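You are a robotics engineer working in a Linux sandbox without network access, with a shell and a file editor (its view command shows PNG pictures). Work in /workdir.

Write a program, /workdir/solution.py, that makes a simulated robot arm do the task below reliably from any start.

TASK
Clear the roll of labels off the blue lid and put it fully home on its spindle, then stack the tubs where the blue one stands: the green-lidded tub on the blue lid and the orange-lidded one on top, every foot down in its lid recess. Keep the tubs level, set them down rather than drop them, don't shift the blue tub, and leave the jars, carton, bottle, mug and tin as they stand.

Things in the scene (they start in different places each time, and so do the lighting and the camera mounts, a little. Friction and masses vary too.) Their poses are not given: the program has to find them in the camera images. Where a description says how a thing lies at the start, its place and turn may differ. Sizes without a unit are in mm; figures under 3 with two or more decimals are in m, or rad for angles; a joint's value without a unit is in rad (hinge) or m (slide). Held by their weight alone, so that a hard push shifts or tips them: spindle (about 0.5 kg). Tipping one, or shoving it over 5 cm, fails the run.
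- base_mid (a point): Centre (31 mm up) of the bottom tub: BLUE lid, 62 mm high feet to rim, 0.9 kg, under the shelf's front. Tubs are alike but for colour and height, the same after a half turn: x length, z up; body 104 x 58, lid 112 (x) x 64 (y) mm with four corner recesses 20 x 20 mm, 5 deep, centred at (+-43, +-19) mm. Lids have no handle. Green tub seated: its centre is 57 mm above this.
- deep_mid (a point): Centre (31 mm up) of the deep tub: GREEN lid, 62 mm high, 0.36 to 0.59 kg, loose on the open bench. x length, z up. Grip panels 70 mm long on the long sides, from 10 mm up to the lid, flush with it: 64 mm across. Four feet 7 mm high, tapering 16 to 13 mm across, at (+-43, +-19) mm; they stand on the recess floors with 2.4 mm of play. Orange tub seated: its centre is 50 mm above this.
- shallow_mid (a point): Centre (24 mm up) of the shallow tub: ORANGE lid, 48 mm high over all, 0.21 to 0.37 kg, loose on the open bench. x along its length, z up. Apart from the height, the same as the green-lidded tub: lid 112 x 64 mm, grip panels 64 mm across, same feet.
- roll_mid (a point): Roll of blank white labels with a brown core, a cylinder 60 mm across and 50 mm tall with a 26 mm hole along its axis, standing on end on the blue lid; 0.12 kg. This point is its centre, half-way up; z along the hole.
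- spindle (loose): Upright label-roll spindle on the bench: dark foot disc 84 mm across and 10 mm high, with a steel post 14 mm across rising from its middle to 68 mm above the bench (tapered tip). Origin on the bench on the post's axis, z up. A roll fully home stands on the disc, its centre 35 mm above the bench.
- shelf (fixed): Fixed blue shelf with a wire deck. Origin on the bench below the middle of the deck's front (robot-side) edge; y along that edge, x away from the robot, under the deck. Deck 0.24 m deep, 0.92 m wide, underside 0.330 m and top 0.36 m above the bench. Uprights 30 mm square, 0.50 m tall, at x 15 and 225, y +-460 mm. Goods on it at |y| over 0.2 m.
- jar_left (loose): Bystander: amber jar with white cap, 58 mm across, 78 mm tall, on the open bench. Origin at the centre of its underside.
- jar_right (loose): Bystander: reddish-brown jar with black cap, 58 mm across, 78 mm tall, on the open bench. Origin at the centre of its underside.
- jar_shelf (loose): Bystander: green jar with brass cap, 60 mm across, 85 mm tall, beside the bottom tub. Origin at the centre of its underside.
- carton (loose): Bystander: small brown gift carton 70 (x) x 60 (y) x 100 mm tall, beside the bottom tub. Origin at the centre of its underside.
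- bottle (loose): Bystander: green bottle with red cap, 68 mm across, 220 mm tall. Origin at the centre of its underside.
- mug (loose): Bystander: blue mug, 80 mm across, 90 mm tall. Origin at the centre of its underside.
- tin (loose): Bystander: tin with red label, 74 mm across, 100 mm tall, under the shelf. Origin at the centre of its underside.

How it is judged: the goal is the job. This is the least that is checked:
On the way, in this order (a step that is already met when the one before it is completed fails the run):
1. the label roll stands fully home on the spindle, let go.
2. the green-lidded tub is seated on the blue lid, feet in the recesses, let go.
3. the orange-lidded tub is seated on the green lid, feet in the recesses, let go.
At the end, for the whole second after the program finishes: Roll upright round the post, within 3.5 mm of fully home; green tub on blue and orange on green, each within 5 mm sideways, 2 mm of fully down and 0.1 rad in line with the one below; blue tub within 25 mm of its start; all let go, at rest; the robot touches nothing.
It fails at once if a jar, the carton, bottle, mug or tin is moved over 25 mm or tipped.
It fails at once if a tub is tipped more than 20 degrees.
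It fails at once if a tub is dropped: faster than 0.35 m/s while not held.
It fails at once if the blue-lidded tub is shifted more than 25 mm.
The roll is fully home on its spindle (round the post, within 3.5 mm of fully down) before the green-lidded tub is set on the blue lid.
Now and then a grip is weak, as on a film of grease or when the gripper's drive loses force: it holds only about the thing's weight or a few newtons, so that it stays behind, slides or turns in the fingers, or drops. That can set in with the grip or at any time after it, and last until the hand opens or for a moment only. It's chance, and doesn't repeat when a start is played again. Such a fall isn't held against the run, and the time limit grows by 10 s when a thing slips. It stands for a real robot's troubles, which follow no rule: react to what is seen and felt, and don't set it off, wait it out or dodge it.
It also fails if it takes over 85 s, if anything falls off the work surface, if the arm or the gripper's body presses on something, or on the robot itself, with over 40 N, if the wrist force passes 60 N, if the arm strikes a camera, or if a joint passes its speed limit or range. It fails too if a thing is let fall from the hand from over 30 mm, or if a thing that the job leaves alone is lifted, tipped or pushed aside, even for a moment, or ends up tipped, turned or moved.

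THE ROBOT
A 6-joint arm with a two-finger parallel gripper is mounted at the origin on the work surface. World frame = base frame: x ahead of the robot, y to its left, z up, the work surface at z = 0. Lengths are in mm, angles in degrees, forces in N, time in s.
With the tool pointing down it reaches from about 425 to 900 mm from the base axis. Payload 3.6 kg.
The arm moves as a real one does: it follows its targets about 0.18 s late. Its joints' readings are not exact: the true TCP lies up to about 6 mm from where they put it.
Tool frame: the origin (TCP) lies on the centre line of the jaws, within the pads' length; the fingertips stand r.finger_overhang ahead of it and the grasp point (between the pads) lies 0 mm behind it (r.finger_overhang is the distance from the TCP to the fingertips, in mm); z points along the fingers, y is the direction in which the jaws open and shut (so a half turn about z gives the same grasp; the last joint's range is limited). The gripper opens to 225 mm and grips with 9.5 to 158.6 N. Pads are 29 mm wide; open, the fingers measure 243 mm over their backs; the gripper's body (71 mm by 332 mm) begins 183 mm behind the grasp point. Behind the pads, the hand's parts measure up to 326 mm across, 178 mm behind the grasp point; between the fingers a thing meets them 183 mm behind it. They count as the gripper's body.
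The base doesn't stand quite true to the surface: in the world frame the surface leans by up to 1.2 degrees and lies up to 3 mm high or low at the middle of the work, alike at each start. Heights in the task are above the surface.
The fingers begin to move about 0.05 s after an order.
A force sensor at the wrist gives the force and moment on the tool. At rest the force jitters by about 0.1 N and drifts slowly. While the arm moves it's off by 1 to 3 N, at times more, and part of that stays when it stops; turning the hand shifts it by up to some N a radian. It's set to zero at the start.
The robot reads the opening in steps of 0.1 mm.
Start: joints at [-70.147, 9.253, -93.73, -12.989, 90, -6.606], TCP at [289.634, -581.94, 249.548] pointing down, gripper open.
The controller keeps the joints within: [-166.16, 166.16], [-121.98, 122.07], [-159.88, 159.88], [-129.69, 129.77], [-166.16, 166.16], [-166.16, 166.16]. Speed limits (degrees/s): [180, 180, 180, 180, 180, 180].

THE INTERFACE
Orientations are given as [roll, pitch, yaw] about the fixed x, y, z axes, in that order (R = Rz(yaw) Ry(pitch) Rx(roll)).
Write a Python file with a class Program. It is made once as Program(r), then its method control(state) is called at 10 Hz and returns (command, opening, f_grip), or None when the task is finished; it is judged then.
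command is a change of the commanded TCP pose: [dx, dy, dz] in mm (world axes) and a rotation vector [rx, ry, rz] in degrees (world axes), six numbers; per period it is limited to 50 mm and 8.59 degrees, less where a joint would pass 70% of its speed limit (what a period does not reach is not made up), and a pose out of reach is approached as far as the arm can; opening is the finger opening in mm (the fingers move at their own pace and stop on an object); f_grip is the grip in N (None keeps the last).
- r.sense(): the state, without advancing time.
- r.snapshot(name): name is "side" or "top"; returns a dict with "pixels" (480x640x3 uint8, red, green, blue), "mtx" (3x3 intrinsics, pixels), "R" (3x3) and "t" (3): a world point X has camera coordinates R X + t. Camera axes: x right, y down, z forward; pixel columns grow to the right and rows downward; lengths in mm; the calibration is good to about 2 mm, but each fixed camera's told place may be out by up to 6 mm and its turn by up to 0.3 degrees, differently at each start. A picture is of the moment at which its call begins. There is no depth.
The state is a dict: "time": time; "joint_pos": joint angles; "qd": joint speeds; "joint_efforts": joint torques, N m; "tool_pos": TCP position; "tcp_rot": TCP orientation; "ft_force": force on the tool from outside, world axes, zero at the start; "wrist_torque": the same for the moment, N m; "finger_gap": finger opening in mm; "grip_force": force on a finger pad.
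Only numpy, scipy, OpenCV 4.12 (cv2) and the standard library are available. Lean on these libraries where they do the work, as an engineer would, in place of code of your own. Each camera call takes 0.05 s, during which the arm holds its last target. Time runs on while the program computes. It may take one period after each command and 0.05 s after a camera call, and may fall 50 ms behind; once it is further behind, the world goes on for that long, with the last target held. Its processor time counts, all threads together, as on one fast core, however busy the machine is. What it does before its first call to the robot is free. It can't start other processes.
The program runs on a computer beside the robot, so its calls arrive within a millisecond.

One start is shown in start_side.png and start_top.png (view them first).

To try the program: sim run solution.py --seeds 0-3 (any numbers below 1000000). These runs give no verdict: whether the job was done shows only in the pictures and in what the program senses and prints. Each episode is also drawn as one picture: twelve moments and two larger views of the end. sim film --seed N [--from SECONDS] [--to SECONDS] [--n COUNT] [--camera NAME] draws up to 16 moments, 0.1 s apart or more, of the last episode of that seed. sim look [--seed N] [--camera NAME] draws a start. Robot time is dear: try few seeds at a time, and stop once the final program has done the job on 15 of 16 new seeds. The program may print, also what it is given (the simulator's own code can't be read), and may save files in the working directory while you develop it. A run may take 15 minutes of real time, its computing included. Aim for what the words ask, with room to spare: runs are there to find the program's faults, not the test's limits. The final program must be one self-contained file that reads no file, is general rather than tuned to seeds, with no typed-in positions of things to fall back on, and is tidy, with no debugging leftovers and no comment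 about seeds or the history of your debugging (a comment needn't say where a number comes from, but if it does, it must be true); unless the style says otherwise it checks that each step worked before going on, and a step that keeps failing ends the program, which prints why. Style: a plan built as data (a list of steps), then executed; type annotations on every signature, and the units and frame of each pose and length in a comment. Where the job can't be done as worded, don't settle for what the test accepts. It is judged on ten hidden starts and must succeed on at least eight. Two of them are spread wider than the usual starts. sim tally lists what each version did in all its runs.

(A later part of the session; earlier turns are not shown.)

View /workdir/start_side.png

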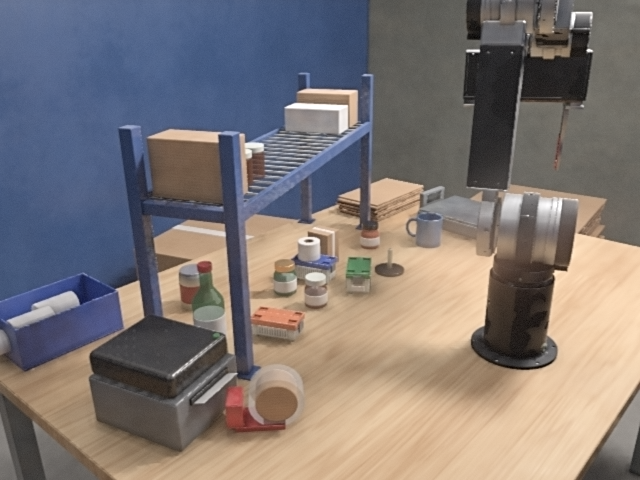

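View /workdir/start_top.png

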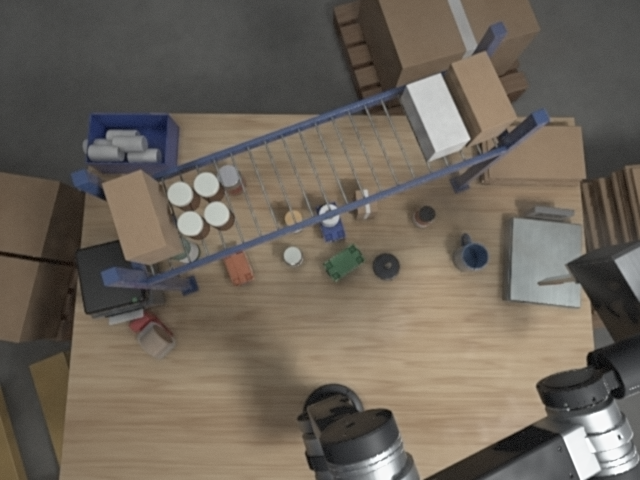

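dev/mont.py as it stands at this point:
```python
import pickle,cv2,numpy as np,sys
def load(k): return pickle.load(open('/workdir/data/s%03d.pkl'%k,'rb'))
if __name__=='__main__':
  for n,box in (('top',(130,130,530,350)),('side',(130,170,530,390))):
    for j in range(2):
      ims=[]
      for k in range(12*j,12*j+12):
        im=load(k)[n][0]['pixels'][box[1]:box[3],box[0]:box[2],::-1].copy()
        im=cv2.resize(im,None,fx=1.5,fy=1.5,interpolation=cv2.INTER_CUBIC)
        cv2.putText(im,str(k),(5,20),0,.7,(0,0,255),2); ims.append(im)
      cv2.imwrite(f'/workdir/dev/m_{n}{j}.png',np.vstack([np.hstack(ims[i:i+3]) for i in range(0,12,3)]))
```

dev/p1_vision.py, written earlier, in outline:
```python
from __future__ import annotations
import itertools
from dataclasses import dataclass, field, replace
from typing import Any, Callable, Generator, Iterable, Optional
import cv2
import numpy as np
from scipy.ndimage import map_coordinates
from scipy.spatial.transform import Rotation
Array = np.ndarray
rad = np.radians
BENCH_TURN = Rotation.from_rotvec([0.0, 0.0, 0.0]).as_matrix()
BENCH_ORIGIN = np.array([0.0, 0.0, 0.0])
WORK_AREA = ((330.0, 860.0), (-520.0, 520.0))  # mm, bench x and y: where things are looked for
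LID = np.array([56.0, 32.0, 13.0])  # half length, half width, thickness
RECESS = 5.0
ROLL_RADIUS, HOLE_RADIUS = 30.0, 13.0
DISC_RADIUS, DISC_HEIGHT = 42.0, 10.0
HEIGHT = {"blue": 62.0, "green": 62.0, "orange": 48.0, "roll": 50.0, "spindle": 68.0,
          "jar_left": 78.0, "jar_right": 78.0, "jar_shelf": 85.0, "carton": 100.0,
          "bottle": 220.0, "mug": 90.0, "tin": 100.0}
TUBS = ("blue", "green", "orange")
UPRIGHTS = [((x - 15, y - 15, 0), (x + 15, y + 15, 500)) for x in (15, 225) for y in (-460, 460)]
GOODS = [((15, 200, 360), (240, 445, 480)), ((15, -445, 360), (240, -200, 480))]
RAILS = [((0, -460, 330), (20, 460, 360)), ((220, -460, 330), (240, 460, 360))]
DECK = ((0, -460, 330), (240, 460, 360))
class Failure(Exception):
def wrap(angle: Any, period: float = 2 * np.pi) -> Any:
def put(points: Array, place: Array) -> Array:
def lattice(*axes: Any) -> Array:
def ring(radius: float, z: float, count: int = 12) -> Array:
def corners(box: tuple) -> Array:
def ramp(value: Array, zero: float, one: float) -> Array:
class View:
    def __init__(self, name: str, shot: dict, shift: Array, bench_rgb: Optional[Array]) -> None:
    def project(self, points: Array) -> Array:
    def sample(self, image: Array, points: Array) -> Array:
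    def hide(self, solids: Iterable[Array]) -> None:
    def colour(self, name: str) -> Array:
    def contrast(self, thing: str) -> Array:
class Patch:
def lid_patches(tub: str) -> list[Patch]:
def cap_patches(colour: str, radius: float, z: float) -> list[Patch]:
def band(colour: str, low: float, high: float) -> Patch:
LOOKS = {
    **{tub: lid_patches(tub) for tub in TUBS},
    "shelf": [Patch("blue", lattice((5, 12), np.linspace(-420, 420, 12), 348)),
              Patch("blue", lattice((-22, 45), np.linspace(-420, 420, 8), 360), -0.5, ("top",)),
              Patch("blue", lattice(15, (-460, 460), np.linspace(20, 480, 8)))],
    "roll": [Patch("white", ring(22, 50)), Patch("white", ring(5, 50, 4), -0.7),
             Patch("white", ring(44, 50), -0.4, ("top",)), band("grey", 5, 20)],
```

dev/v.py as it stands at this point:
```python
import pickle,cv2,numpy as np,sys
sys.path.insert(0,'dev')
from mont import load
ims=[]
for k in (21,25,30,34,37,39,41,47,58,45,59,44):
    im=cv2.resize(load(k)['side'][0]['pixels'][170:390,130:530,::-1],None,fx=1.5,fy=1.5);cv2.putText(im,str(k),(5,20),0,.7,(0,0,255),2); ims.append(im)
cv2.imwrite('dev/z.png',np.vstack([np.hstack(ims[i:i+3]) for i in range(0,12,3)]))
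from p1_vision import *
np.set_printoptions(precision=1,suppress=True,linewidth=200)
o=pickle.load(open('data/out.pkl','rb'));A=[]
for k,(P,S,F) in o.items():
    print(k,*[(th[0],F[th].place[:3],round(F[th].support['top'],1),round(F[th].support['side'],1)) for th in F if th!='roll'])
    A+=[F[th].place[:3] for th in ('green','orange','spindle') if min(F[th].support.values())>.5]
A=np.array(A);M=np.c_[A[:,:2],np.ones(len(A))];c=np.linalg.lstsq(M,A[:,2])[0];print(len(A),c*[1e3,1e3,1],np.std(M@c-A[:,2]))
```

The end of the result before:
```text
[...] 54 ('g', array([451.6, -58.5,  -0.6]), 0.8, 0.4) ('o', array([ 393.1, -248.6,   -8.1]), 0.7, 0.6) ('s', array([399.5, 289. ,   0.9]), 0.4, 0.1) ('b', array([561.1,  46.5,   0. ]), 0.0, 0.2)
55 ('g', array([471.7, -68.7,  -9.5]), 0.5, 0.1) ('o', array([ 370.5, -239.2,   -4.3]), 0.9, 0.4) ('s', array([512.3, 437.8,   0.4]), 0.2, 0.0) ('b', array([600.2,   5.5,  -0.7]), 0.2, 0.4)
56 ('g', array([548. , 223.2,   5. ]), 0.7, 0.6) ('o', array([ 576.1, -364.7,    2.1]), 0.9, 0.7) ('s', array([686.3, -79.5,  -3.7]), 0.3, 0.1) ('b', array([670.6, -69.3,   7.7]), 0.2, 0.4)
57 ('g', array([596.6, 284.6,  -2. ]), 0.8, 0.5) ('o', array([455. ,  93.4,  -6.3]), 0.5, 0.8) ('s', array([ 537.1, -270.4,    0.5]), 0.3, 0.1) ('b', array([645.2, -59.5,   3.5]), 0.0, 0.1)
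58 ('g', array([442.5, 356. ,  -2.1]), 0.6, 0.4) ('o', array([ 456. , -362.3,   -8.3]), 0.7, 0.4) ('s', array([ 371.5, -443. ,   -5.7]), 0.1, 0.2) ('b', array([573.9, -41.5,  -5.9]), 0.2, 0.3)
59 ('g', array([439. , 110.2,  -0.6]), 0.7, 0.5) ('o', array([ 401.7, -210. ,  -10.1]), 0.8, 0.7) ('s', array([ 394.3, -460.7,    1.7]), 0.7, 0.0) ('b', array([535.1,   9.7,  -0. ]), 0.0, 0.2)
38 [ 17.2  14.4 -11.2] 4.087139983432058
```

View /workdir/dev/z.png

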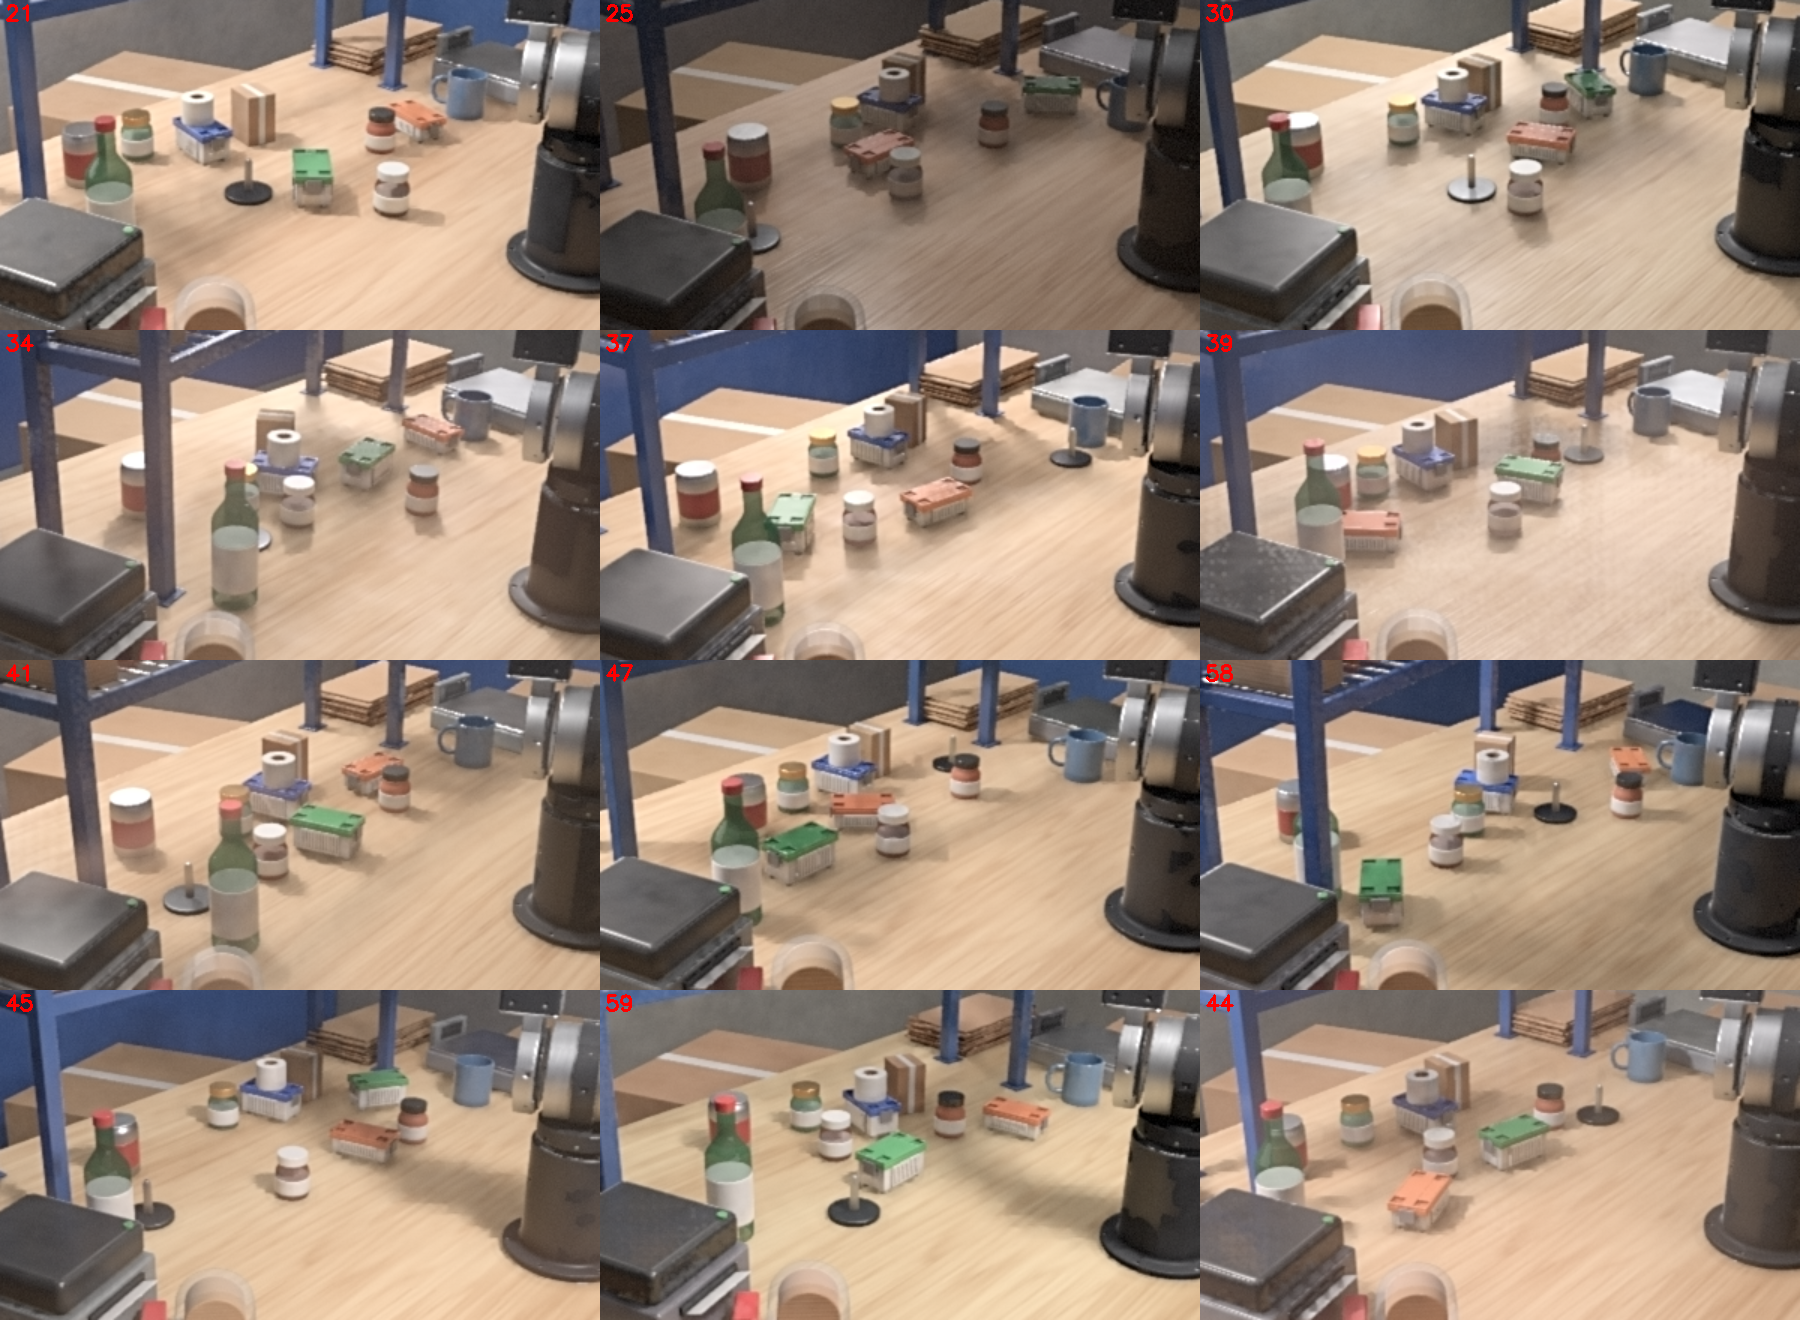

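```bash
cd /workdir; cat > dev/v.py <<'E'
import pickle,cv2,numpy as np,sys
sys.path.insert(0,'dev')
from mont import load
from p1_vision import *
o=pickle.load(open('data/out.pkl','rb'));T=[]
for k,th in ((1,'green'),(10,'orange'),(17,'green'),(30,'green'),(39,'orange'),(2,'spindle'),(17,'spindle'),(14,'spindle'),(1,'roll'),(17,'roll'),(17,'blue'),(40,'blue')):
    d=load(k);vs=[View(n,d[n][0],np.zeros(2),None) for n in ('top','side')]
    f=fit_outline(vs,th,o[k][0][th],np.array([8,8,1,.1]),3.)
    for v in vs:
        p,n=outline(v,th,f.place);uv=v.project(put(p,f.place))+f.shifts[v.name];c=uv.mean(0).astype(int)-28
        c_=v.contrast(th)
        for im in (d[v.name][0]['pixels'][...,::-1],):
            im=cv2.resize(im[c[1]:c[1]+56,c[0]:c[0]+56],None,fx=6,fy=6,interpolation=cv2.INTER_CUBIC)
            for q,m in zip((uv-c+.5)*6-.5,n): cv2.line(im,tuple(q.round().astype(int)),tuple((q+m*6).round().astype(int)),(0,255,255))
            T.append(im)
cv2.imwrite('dev/z.png',np.vstack([np.hstack(T[i:i+6]) for i in range(0,24,6)]))
E
python3 dev/v.py
```

View /workdir/dev/z.png

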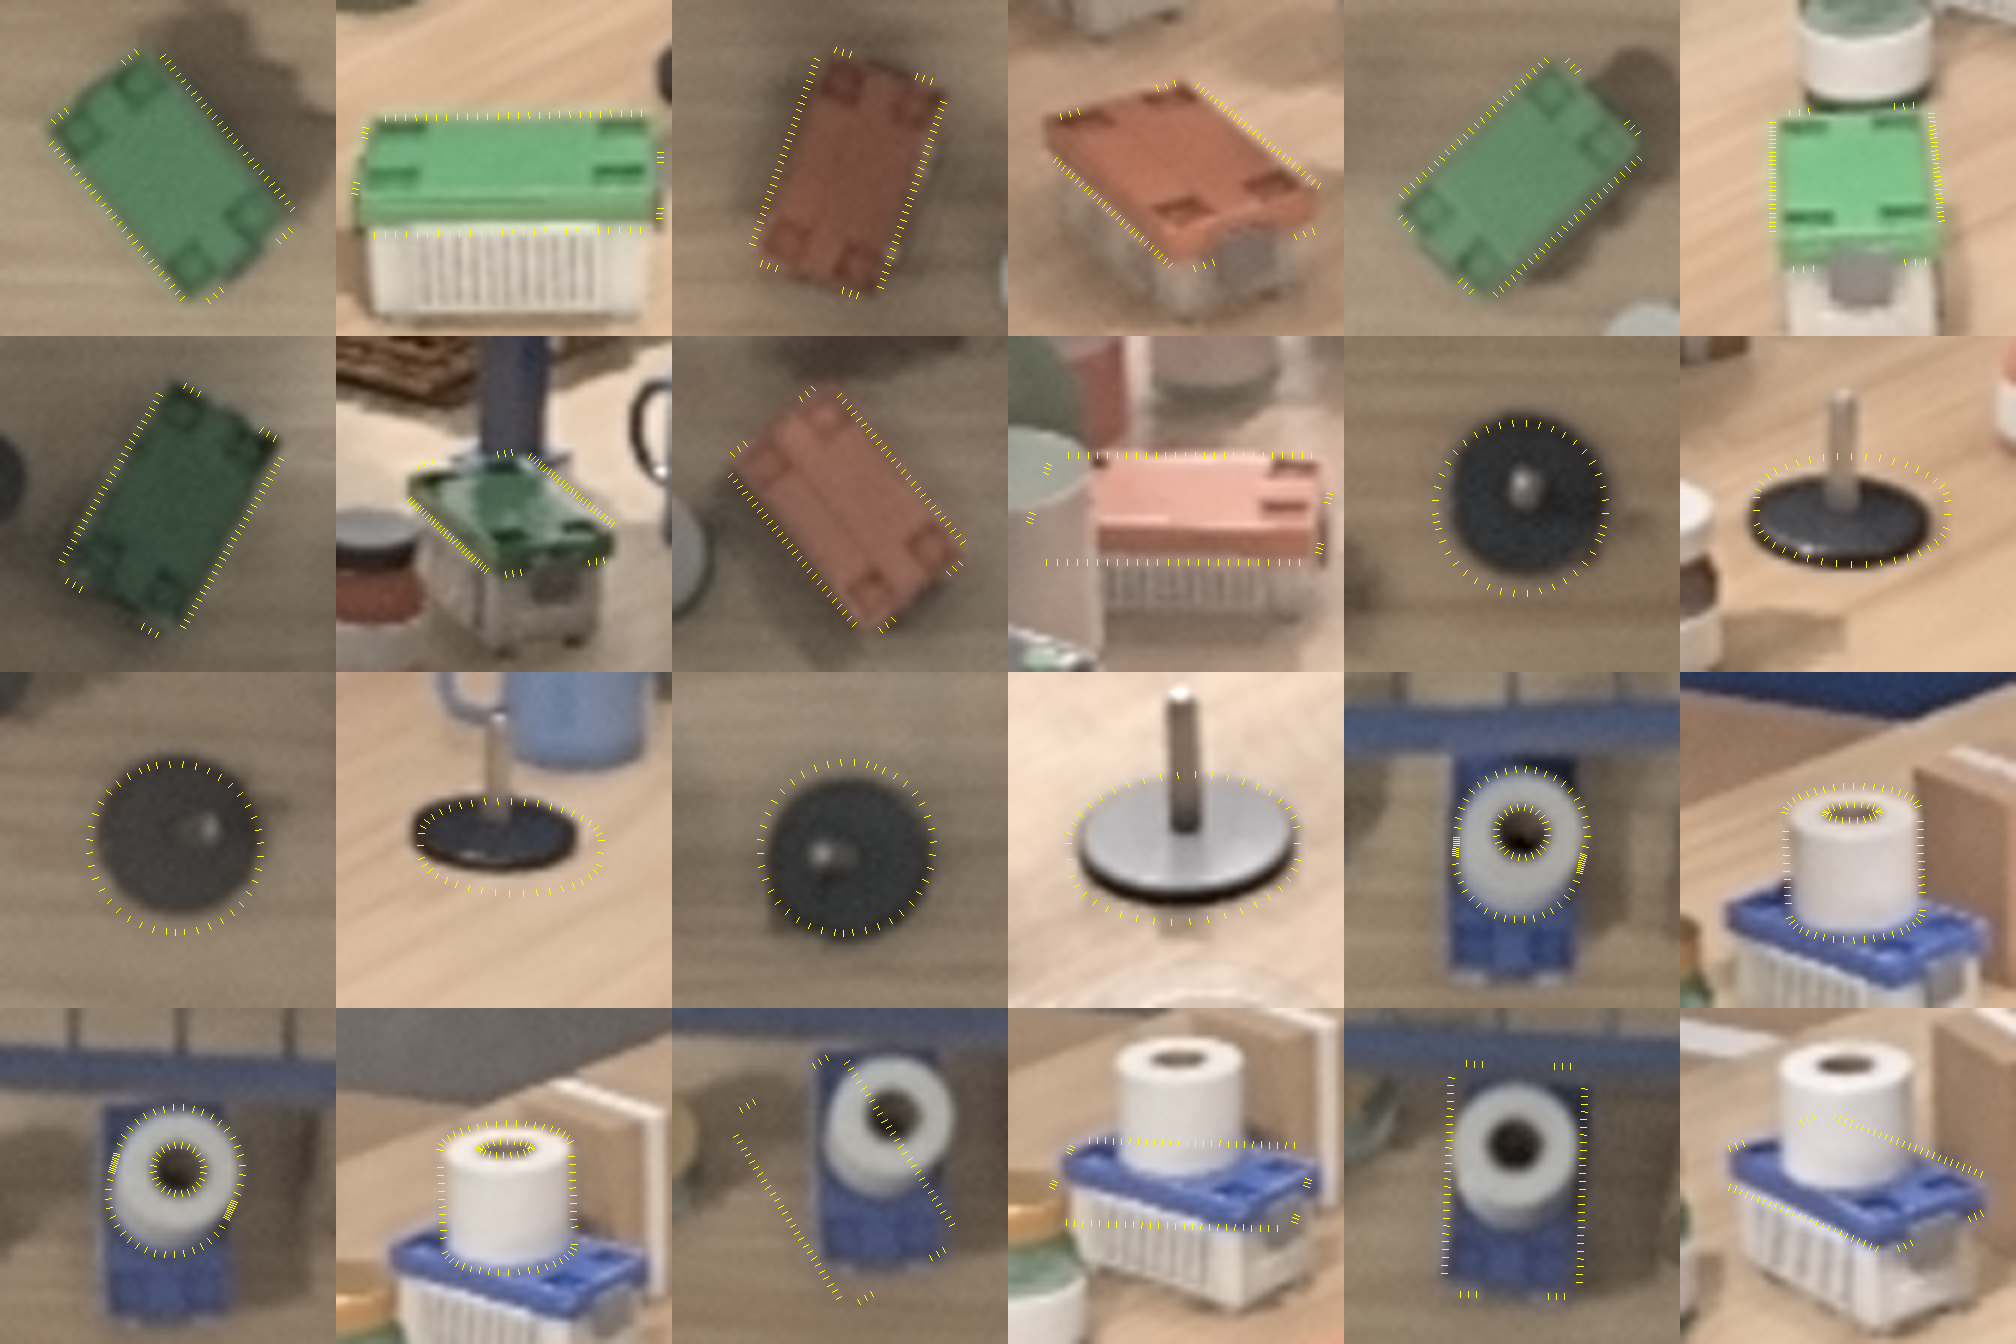

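```bash
cd /workdir; cat > dev/v.py <<'E'
import pickle,cv2,numpy as np,sys
sys.path.insert(0,'dev')
from mont import load
import p1_vision as V
from p1_vision import *
np.set_printoptions(precision=2,suppress=True,linewidth=200)
o=pickle.load(open('data/out.pkl','rb'))
VS={k:[View(n,load(k)[n][0],np.zeros(2),None) for n in ('top','side')] for k in range(60)}
def mk(pw,kk):
    def contrast(self,thing):
        tint = {"green": self.greenish+kk*self.cool, "orange": -self.greenish - kk * self.cool}[thing]
        return 2.5*tint*self.light**pw
    return contrast
for pw,kk,lid in ((.5,.25,(56,32,13)),(1,0,(56,32,13)),(1,.25,(56,32,13)),(.5,0,(56,32,13)),(0,0,(56,32,13)),(1,0,(55,31,13)),(.5,0,(55,31,13)),(1,0,(55,31,11)),(1,0,(55,31,15)),(1,0,(54,30,13)),(1,0,(56,32,10))):
    View.contrast=mk(pw,kk);V.LID[:]=lid;A=[];S=[];Y=[]
    for k,vs in VS.items():
        r=[]
        for th in ('green','orange'):
            g=o[k][0][th]
            f=fit_outline(vs,th,g,np.array([8,8,1,.1]),3.)
            fs=[fit_outline([v],th,f.place,np.array([.01,.01,.01,.1]),3.) for v in vs]
            S.append([f.support['top'],f.support['side']]);Y.append(np.degrees(fs[0].place[3]-fs[1].place[3]))
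            f=fit_outline(vs,th,f.place,np.array([8,8,30,.1]),.01)
            r.append(f.place[:3])
        A.append(r)
    A=np.array(A);D=A[:,0]-A[:,1];M=np.c_[D[:,:2],np.ones(60)]
    from scipy.optimize import least_squares
    c=least_squares(lambda c:M@c-D[:,2],[0,0,0],loss='cauchy',x_scale=[1e-3,1e-3,1]).x
    z0=A[:,:,2]-(A[:,:,:2]-[500,0])@c[:2]
    print(pw,kk,lid,np.median(S,0),'yaw',np.median(np.abs(Y)).round(2),c*[1e3,1e3,1],np.median(np.abs(M@c-D[:,2])).round(2),np.median(z0).round(1),z0.std().round(1))
E
python3 dev/v.py
```

```text
0.5 0.25 (56, 32, 13) [0.66 0.52] yaw 0.97 [11.8   5.7   0.81] 2.63 -2.2 5.1
1 0 (56, 32, 13) [0.77 0.47] yaw 0.78 [4.97 9.89 0.19] 3.33 -2.8 5.8
1 0.25 (56, 32, 13) [0.7 0.5] yaw 1.01 [15.86  6.73  1.62] 2.82 -2.3 5.2
0.5 0 (56, 32, 13) [0.69 0.51] yaw 1.07 [14.    7.46 -0.3 ] 3.21 -2.3 6.1
0 0 (56, 32, 13) [0.64 0.5 ] yaw 0.94 [11.29  8.46  0.29] 2.69 -1.8 5.1
1 0 (55, 31, 13) [0.78 0.57] yaw 0.67 [-0.11  3.58  2.21] 4.98 -2.0 6.9
0.5 0 (55, 31, 13) [0.69 0.65] yaw 0.84 [14.23 10.47  0.13] 2.76 -2.0 6.9
1 0 (55, 31, 11) [0.75 0.52] yaw 0.68 [-0.67  1.35  0.74] 5.31 -2.0 7.2
1 0 (55, 31, 15) [0.77 0.48] yaw 0.7 [7.3  5.54 1.84] 3.64 -1.8 6.5
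1 0 (54, 30, 13) [0.52 0.53] yaw 0.78 [15.23  4.12  1.45] 4.47 -1.3 7.8
1 0 (56, 32, 10) [0.8  0.52] yaw 0.83 [-3.74  2.99  0.77] 3.93 -3.6 6.3
```

```bash
cd /workdir; cat > dev/v.py <<'E'
import pickle,cv2,numpy as np,sys
sys.path.insert(0,'dev')
from mont import load
from p1_vision import *
np.set_printoptions(precision=2,suppress=True,linewidth=220)
o=pickle.load(open('data/out.pkl','rb'))
for k in (0,1,3,17):
  for j in (0,1):
    d=load(k);v=View('top',d['top'][j],np.zeros(2),None);im=d['top'][j]['pixels'].astype(float)
    uv=v.project(put(lattice(0,np.linspace(-300,300,40),330),o[k][0]['shelf']))
    e=[]
    for u in uv:
        c=int(u[0]);r=int(u[1]);p=im[r-4:r+6,c-1:c+2,0].mean(1);g=np.diff(p);g=np.maximum(g-g.max()*.4,0);e.append((c,r-4+.5+g@np.arange(9)/g.sum()))
    e=np.array(e);print(k,e[:,1]-np.polyval(np.polyfit(*e.T,1),e[:,0]))
a=[cv2.resize(load(k)['top'][j]['pixels'][120:230,200:400,::-1],None,fx=4.5,fy=4.5,interpolation=cv2.INTER_NEAREST) for k in (15,3) for j in (0,1)]
cv2.imwrite('dev/z.png',np.vstack([np.hstack(a[:2]),np.hstack(a[2:])]))
E
python3 dev/v.py
```

View /workdir/dev/z.png

```text
0 [-0.13 -0.2   0.06  0.15 -0.14 -0.03 -0.06 -0.21 -0.08 -0.28 -0.04 -0.18 -0.29 -0.14 -0.45 -0.29  2.57 -0.43 -0.17 -0.43 -0.25 -2.4  -1.9   4.61  1.27  2.37  5.16 -1.59 -1.75 -0.68 -0.4  -0.99 -2.76  1.38 -2.85 -1.77
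  0.28  0.18  3.7  -0.87]
0 [-0.1  -0.16 -0.09  0.02 -0.16 -0.02 -0.42 -0.16 -0.06 -0.41 -0.02 -0.36 -0.27 -0.25 -0.68 -0.33  2.84 -0.59 -0.22 -0.55 -0.36 -0.63 -1.53  4.38  1.19  2.36  5.4  -1.61 -1.34 -0.69 -0.58 -1.11 -2.95  1.38 -3.33 -0.37
  0.01 -0.06  3.22 -1.4 ]
1 [-0.86 -0.95 -0.92 -0.73 -0.5  -0.57 -0.72 -0.8  -0.96 -1.32  0.85  2.37  2.16  0.93 -0.95 -0.07 -0.24  5.23  3.33  3.61 -2.32 -0.76 -0.61 -0.07 -0.42 -0.48 -0.4  -0.55 -0.61 -0.66 -0.53 -0.5   1.27 -0.66  0.19 -0.3
 -0.6  -0.36 -0.14 -0.38]
1 [-0.97 -1.06 -0.99 -0.75 -0.64 -0.79 -0.83 -0.85 -0.99 -1.43  2.86  2.8   1.96  0.86 -0.82 -0.69 -0.32  5.    3.33  3.59 -3.21 -0.83 -0.27 -0.07 -0.36 -0.42 -0.42 -0.56 -0.66 -0.68 -0.49 -0.41  1.39 -0.95  0.34 -0.35
 -0.33 -0.35 -0.37 -0.28]
3 [ 0.18  0.15  0.2   0.11  0.45  0.26  0.3   0.19  0.26 -0.9  -0.67  1.19 -0.1   0.31 -1.63 -0.63 -1.86 -2.49 -1.76  4.56 -0.38  1.66  0.25 -0.49  0.18  0.1  -0.07  0.27  0.19  0.16  0.23  0.24  0.22  0.03  0.17  0.03
  0.37 -1.07 -0.   -0.19]
3 [ 0.2   0.36  0.11  0.27  0.44  0.35  0.17  0.24  0.15 -0.58 -0.71  1.33 -0.02  0.19 -1.63 -1.29 -1.79 -1.82 -1.7   3.71 -0.46  1.19  1.15 -0.51  0.07  0.25 -0.23  0.13  0.17  0.08  0.12  0.04  0.06 -0.28 -0.05 -0.06
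  0.15  0.72 -0.07 -0.43]
17 [-0.11 -0.   -0.09 -0.2  -0.21 -0.03 -0.15 -0.08 -0.27 -0.23 -0.01 -0.23 -0.13 -0.3  -0.36 -0.97 -2.28  4.46  1.99  2.93 -1.11 -0.23 -0.27 -0.44 -0.31 -0.07 -0.31 -0.38 -0.13  0.04  0.01  0.18  1.05 -0.48 -0.34 -0.23
  0.12 -0.48 -0.07 -0.26]
17 [-0.15 -0.06 -0.07 -0.19 -0.09  0.16  0.01  0.09 -0.26  0.08 -0.21 -0.16 -0.32 -0.25 -0.44 -2.26 -2.5   4.88  2.09  3.02 -1.05 -0.04 -0.06 -0.38 -0.3  -0.09 -0.26 -0.36 -0.16  0.12 -0.1  -0.08  0.3  -0.35 -0.26 -0.08
  0.07 -0.09  0.2  -0.37]
```

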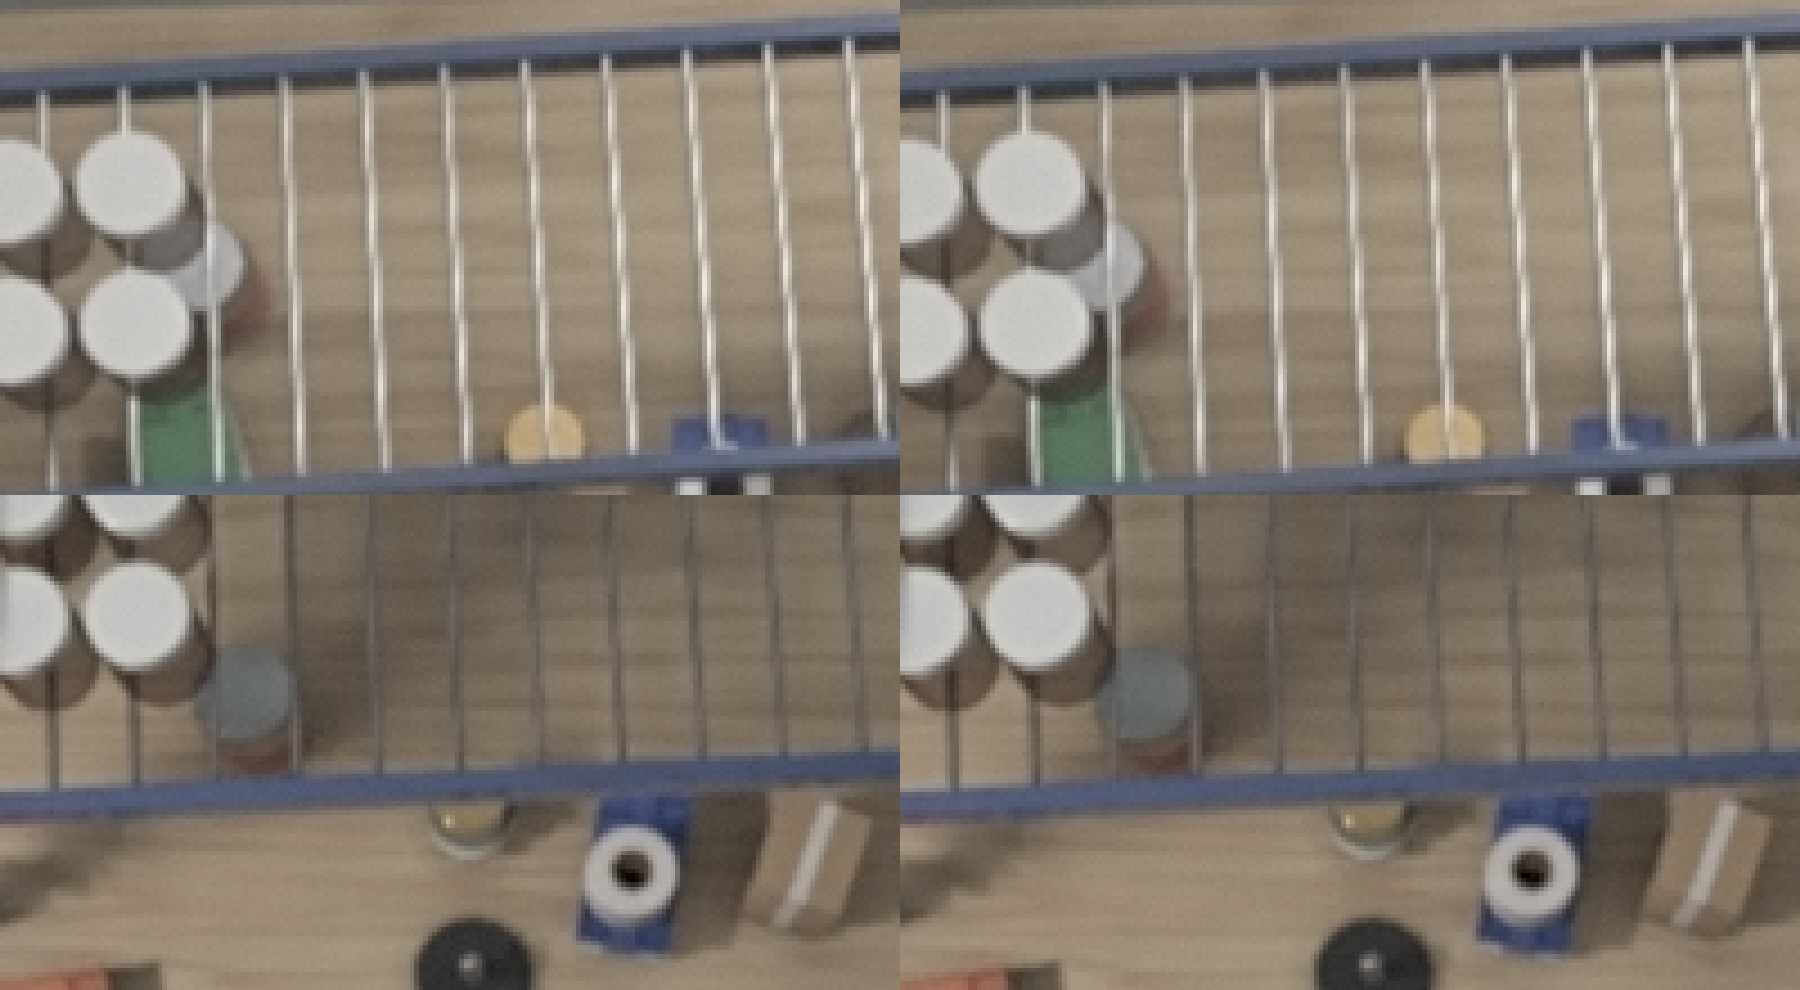

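```bash
cd /workdir; cat > dev/v.py <<'E'
import pickle,cv2,numpy as np,sys
sys.path.insert(0,'dev')
from mont import load
import p1_vision as V
from p1_vision import *
from scipy.optimize import least_squares
np.set_printoptions(precision=2,suppress=True,linewidth=200)
o=pickle.load(open('data/out.pkl','rb'))
VS={k:[View(n,load(k)[n][0],np.zeros(2),None) for n in ('top','side')] for k in range(60)}
def mk(pw,kk):
    def contrast(self,thing):
        tint = {"green": self.greenish+kk*self.cool, "orange": -self.greenish - kk * self.cool}[thing]
        return 2.5*tint*self.light**pw
    return contrast
G={}
for k,vs in VS.items():
    for th in ('green','orange'):
        g=o[k][0][th]; G[k,th]=[search([v],th,g[None],np.array([12,12,0,.1]))[0] for v in vs]
for pw,kk,lid in ((.5,.25,(56,32,13)),(1,0,(56,32,13)),(1,.25,(56,32,13)),(.5,0,(56,32,13)),(0,0,(56,32,13)),(1,0,(55,31,13)),(1,0.25,(55,31,13)),(.5,0,(55,31,13)),(.5,.25,(55,31,13)),(1,0,(55,31,11)),(1,0,(55,31,15)),(1,0,(54,30,13)),(1,0,(56,32,10))):
    View.contrast=mk(pw,kk);V.LID[:]=lid;A=[];S=[];Y=[];E=[]
    for k,vs in VS.items():
        r=[];ok=True;e=[]
        for th in ('green','orange'):
            fs=[fit_outline([v],th,g,np.array([20,20,.01,.2]),.01) for v,g in zip(vs,G[k,th])]
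            S.append([fs[0].support['top'],fs[1].support['side']]);Y.append(np.degrees(wrap(fs[0].place[3]-fs[1].place[3],np.pi)))
            ok&=min(S[-1])>.4
            h=np.array([0,0,HEIGHT[th]-6])
            s=least_squares(lambda x:np.concatenate([v.project(x+h)-v.project(f.place[:3]+h) for v,f in zip(vs,fs)]),fs[0].place[:3])
            r.append(s.x);e.append(s.fun[2])
        if ok:A.append(r);E.append(e)
    A=np.array(A);D=A[:,0]-A[:,1];M=np.c_[D[:,:2],np.ones(len(A))];E=np.array(E)
    c=least_squares(lambda c:M@c-D[:,2],[0,0,0],loss='cauchy',x_scale=[1e-3,1e-3,1]).x
    z0=A[:,:,2]-(A[:,:,:2]-[500,0])@c[:2]
    print(pw,kk,lid,len(A),np.median(S,0),'yaw',np.median(np.abs(Y)).round(2),c*[1e3,1e3,1],np.median(np.abs(M@c-D[:,2])).round(2),np.mean(z0).round(1),z0.std().round(1),E.std().round(2),np.median(np.abs(E[:,0]-E[:,1])).round(2))
E
python3 dev/v.py
```

```text
0.5 0.25 (56, 32, 13) 43 [0.67 0.52] yaw 1.44 [ 2.19 10.42 -0.66] 1.26 -5.4 5.8 0.97 0.43
1 0 (56, 32, 13) 23 [0.78 0.52] yaw 1.35 [ 5.11 12.28 -1.36] 0.87 -4.9 5.3 0.96 0.34
1 0.25 (56, 32, 13) 22 [0.72 0.49] yaw 1.31 [10.78 10.03 -0.05] 1.36 -4.5 5.9 0.89 0.42
0.5 0 (56, 32, 13) 36 [0.69 0.5 ] yaw 1.53 [ 2.77 11.15 -0.89] 1.27 -5.1 5.6 0.99 0.25
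0 0 (56, 32, 13) 36 [0.66 0.48] yaw 1.62 [17.6  13.56 -1.19] 0.98 -4.1 5.3 1.06 0.31
1 0 (55, 31, 13) 24 [0.79 0.57] yaw 1.19 [ 2.34 12.76 -1.09] 1.09 -4.9 4.9 0.92 0.26
1 0.25 (55, 31, 13) 29 [0.75 0.58] yaw 1.27 [12.75  9.6   0.08] 1.82 -4.6 5.6 0.96 0.48
0.5 0 (55, 31, 13) 37 [0.7  0.62] yaw 1.2 [ 1.56 10.95 -0.33] 0.87 -4.4 5.4 1.0 0.25
0.5 0.25 (55, 31, 13) 43 [0.74 0.65] yaw 1.12 [-6.35 10.28 -0.1 ] 1.25 -5.4 5.3 0.93 0.42
1 0 (55, 31, 11) 23 [0.79 0.57] yaw 1.3 [-2.88 14.42 -1.06] 1.21 -5.5 4.7 0.89 0.23
1 0 (55, 31, 15) 24 [0.78 0.5 ] yaw 1.42 [ 5.68 13.02 -1.48] 1.15 -5.2 4.9 0.99 0.28
1 0 (54, 30, 13) 19 [0.52 0.55] yaw 1.32 [ 3.5  15.87 -1.03] 1.09 -5.5 4.9 0.96 0.37
1 0 (56, 32, 10) 23 [0.8  0.55] yaw 1.16 [ 3.4  14.24 -1.23] 0.52 -6.0 5.1 0.89 0.26
```

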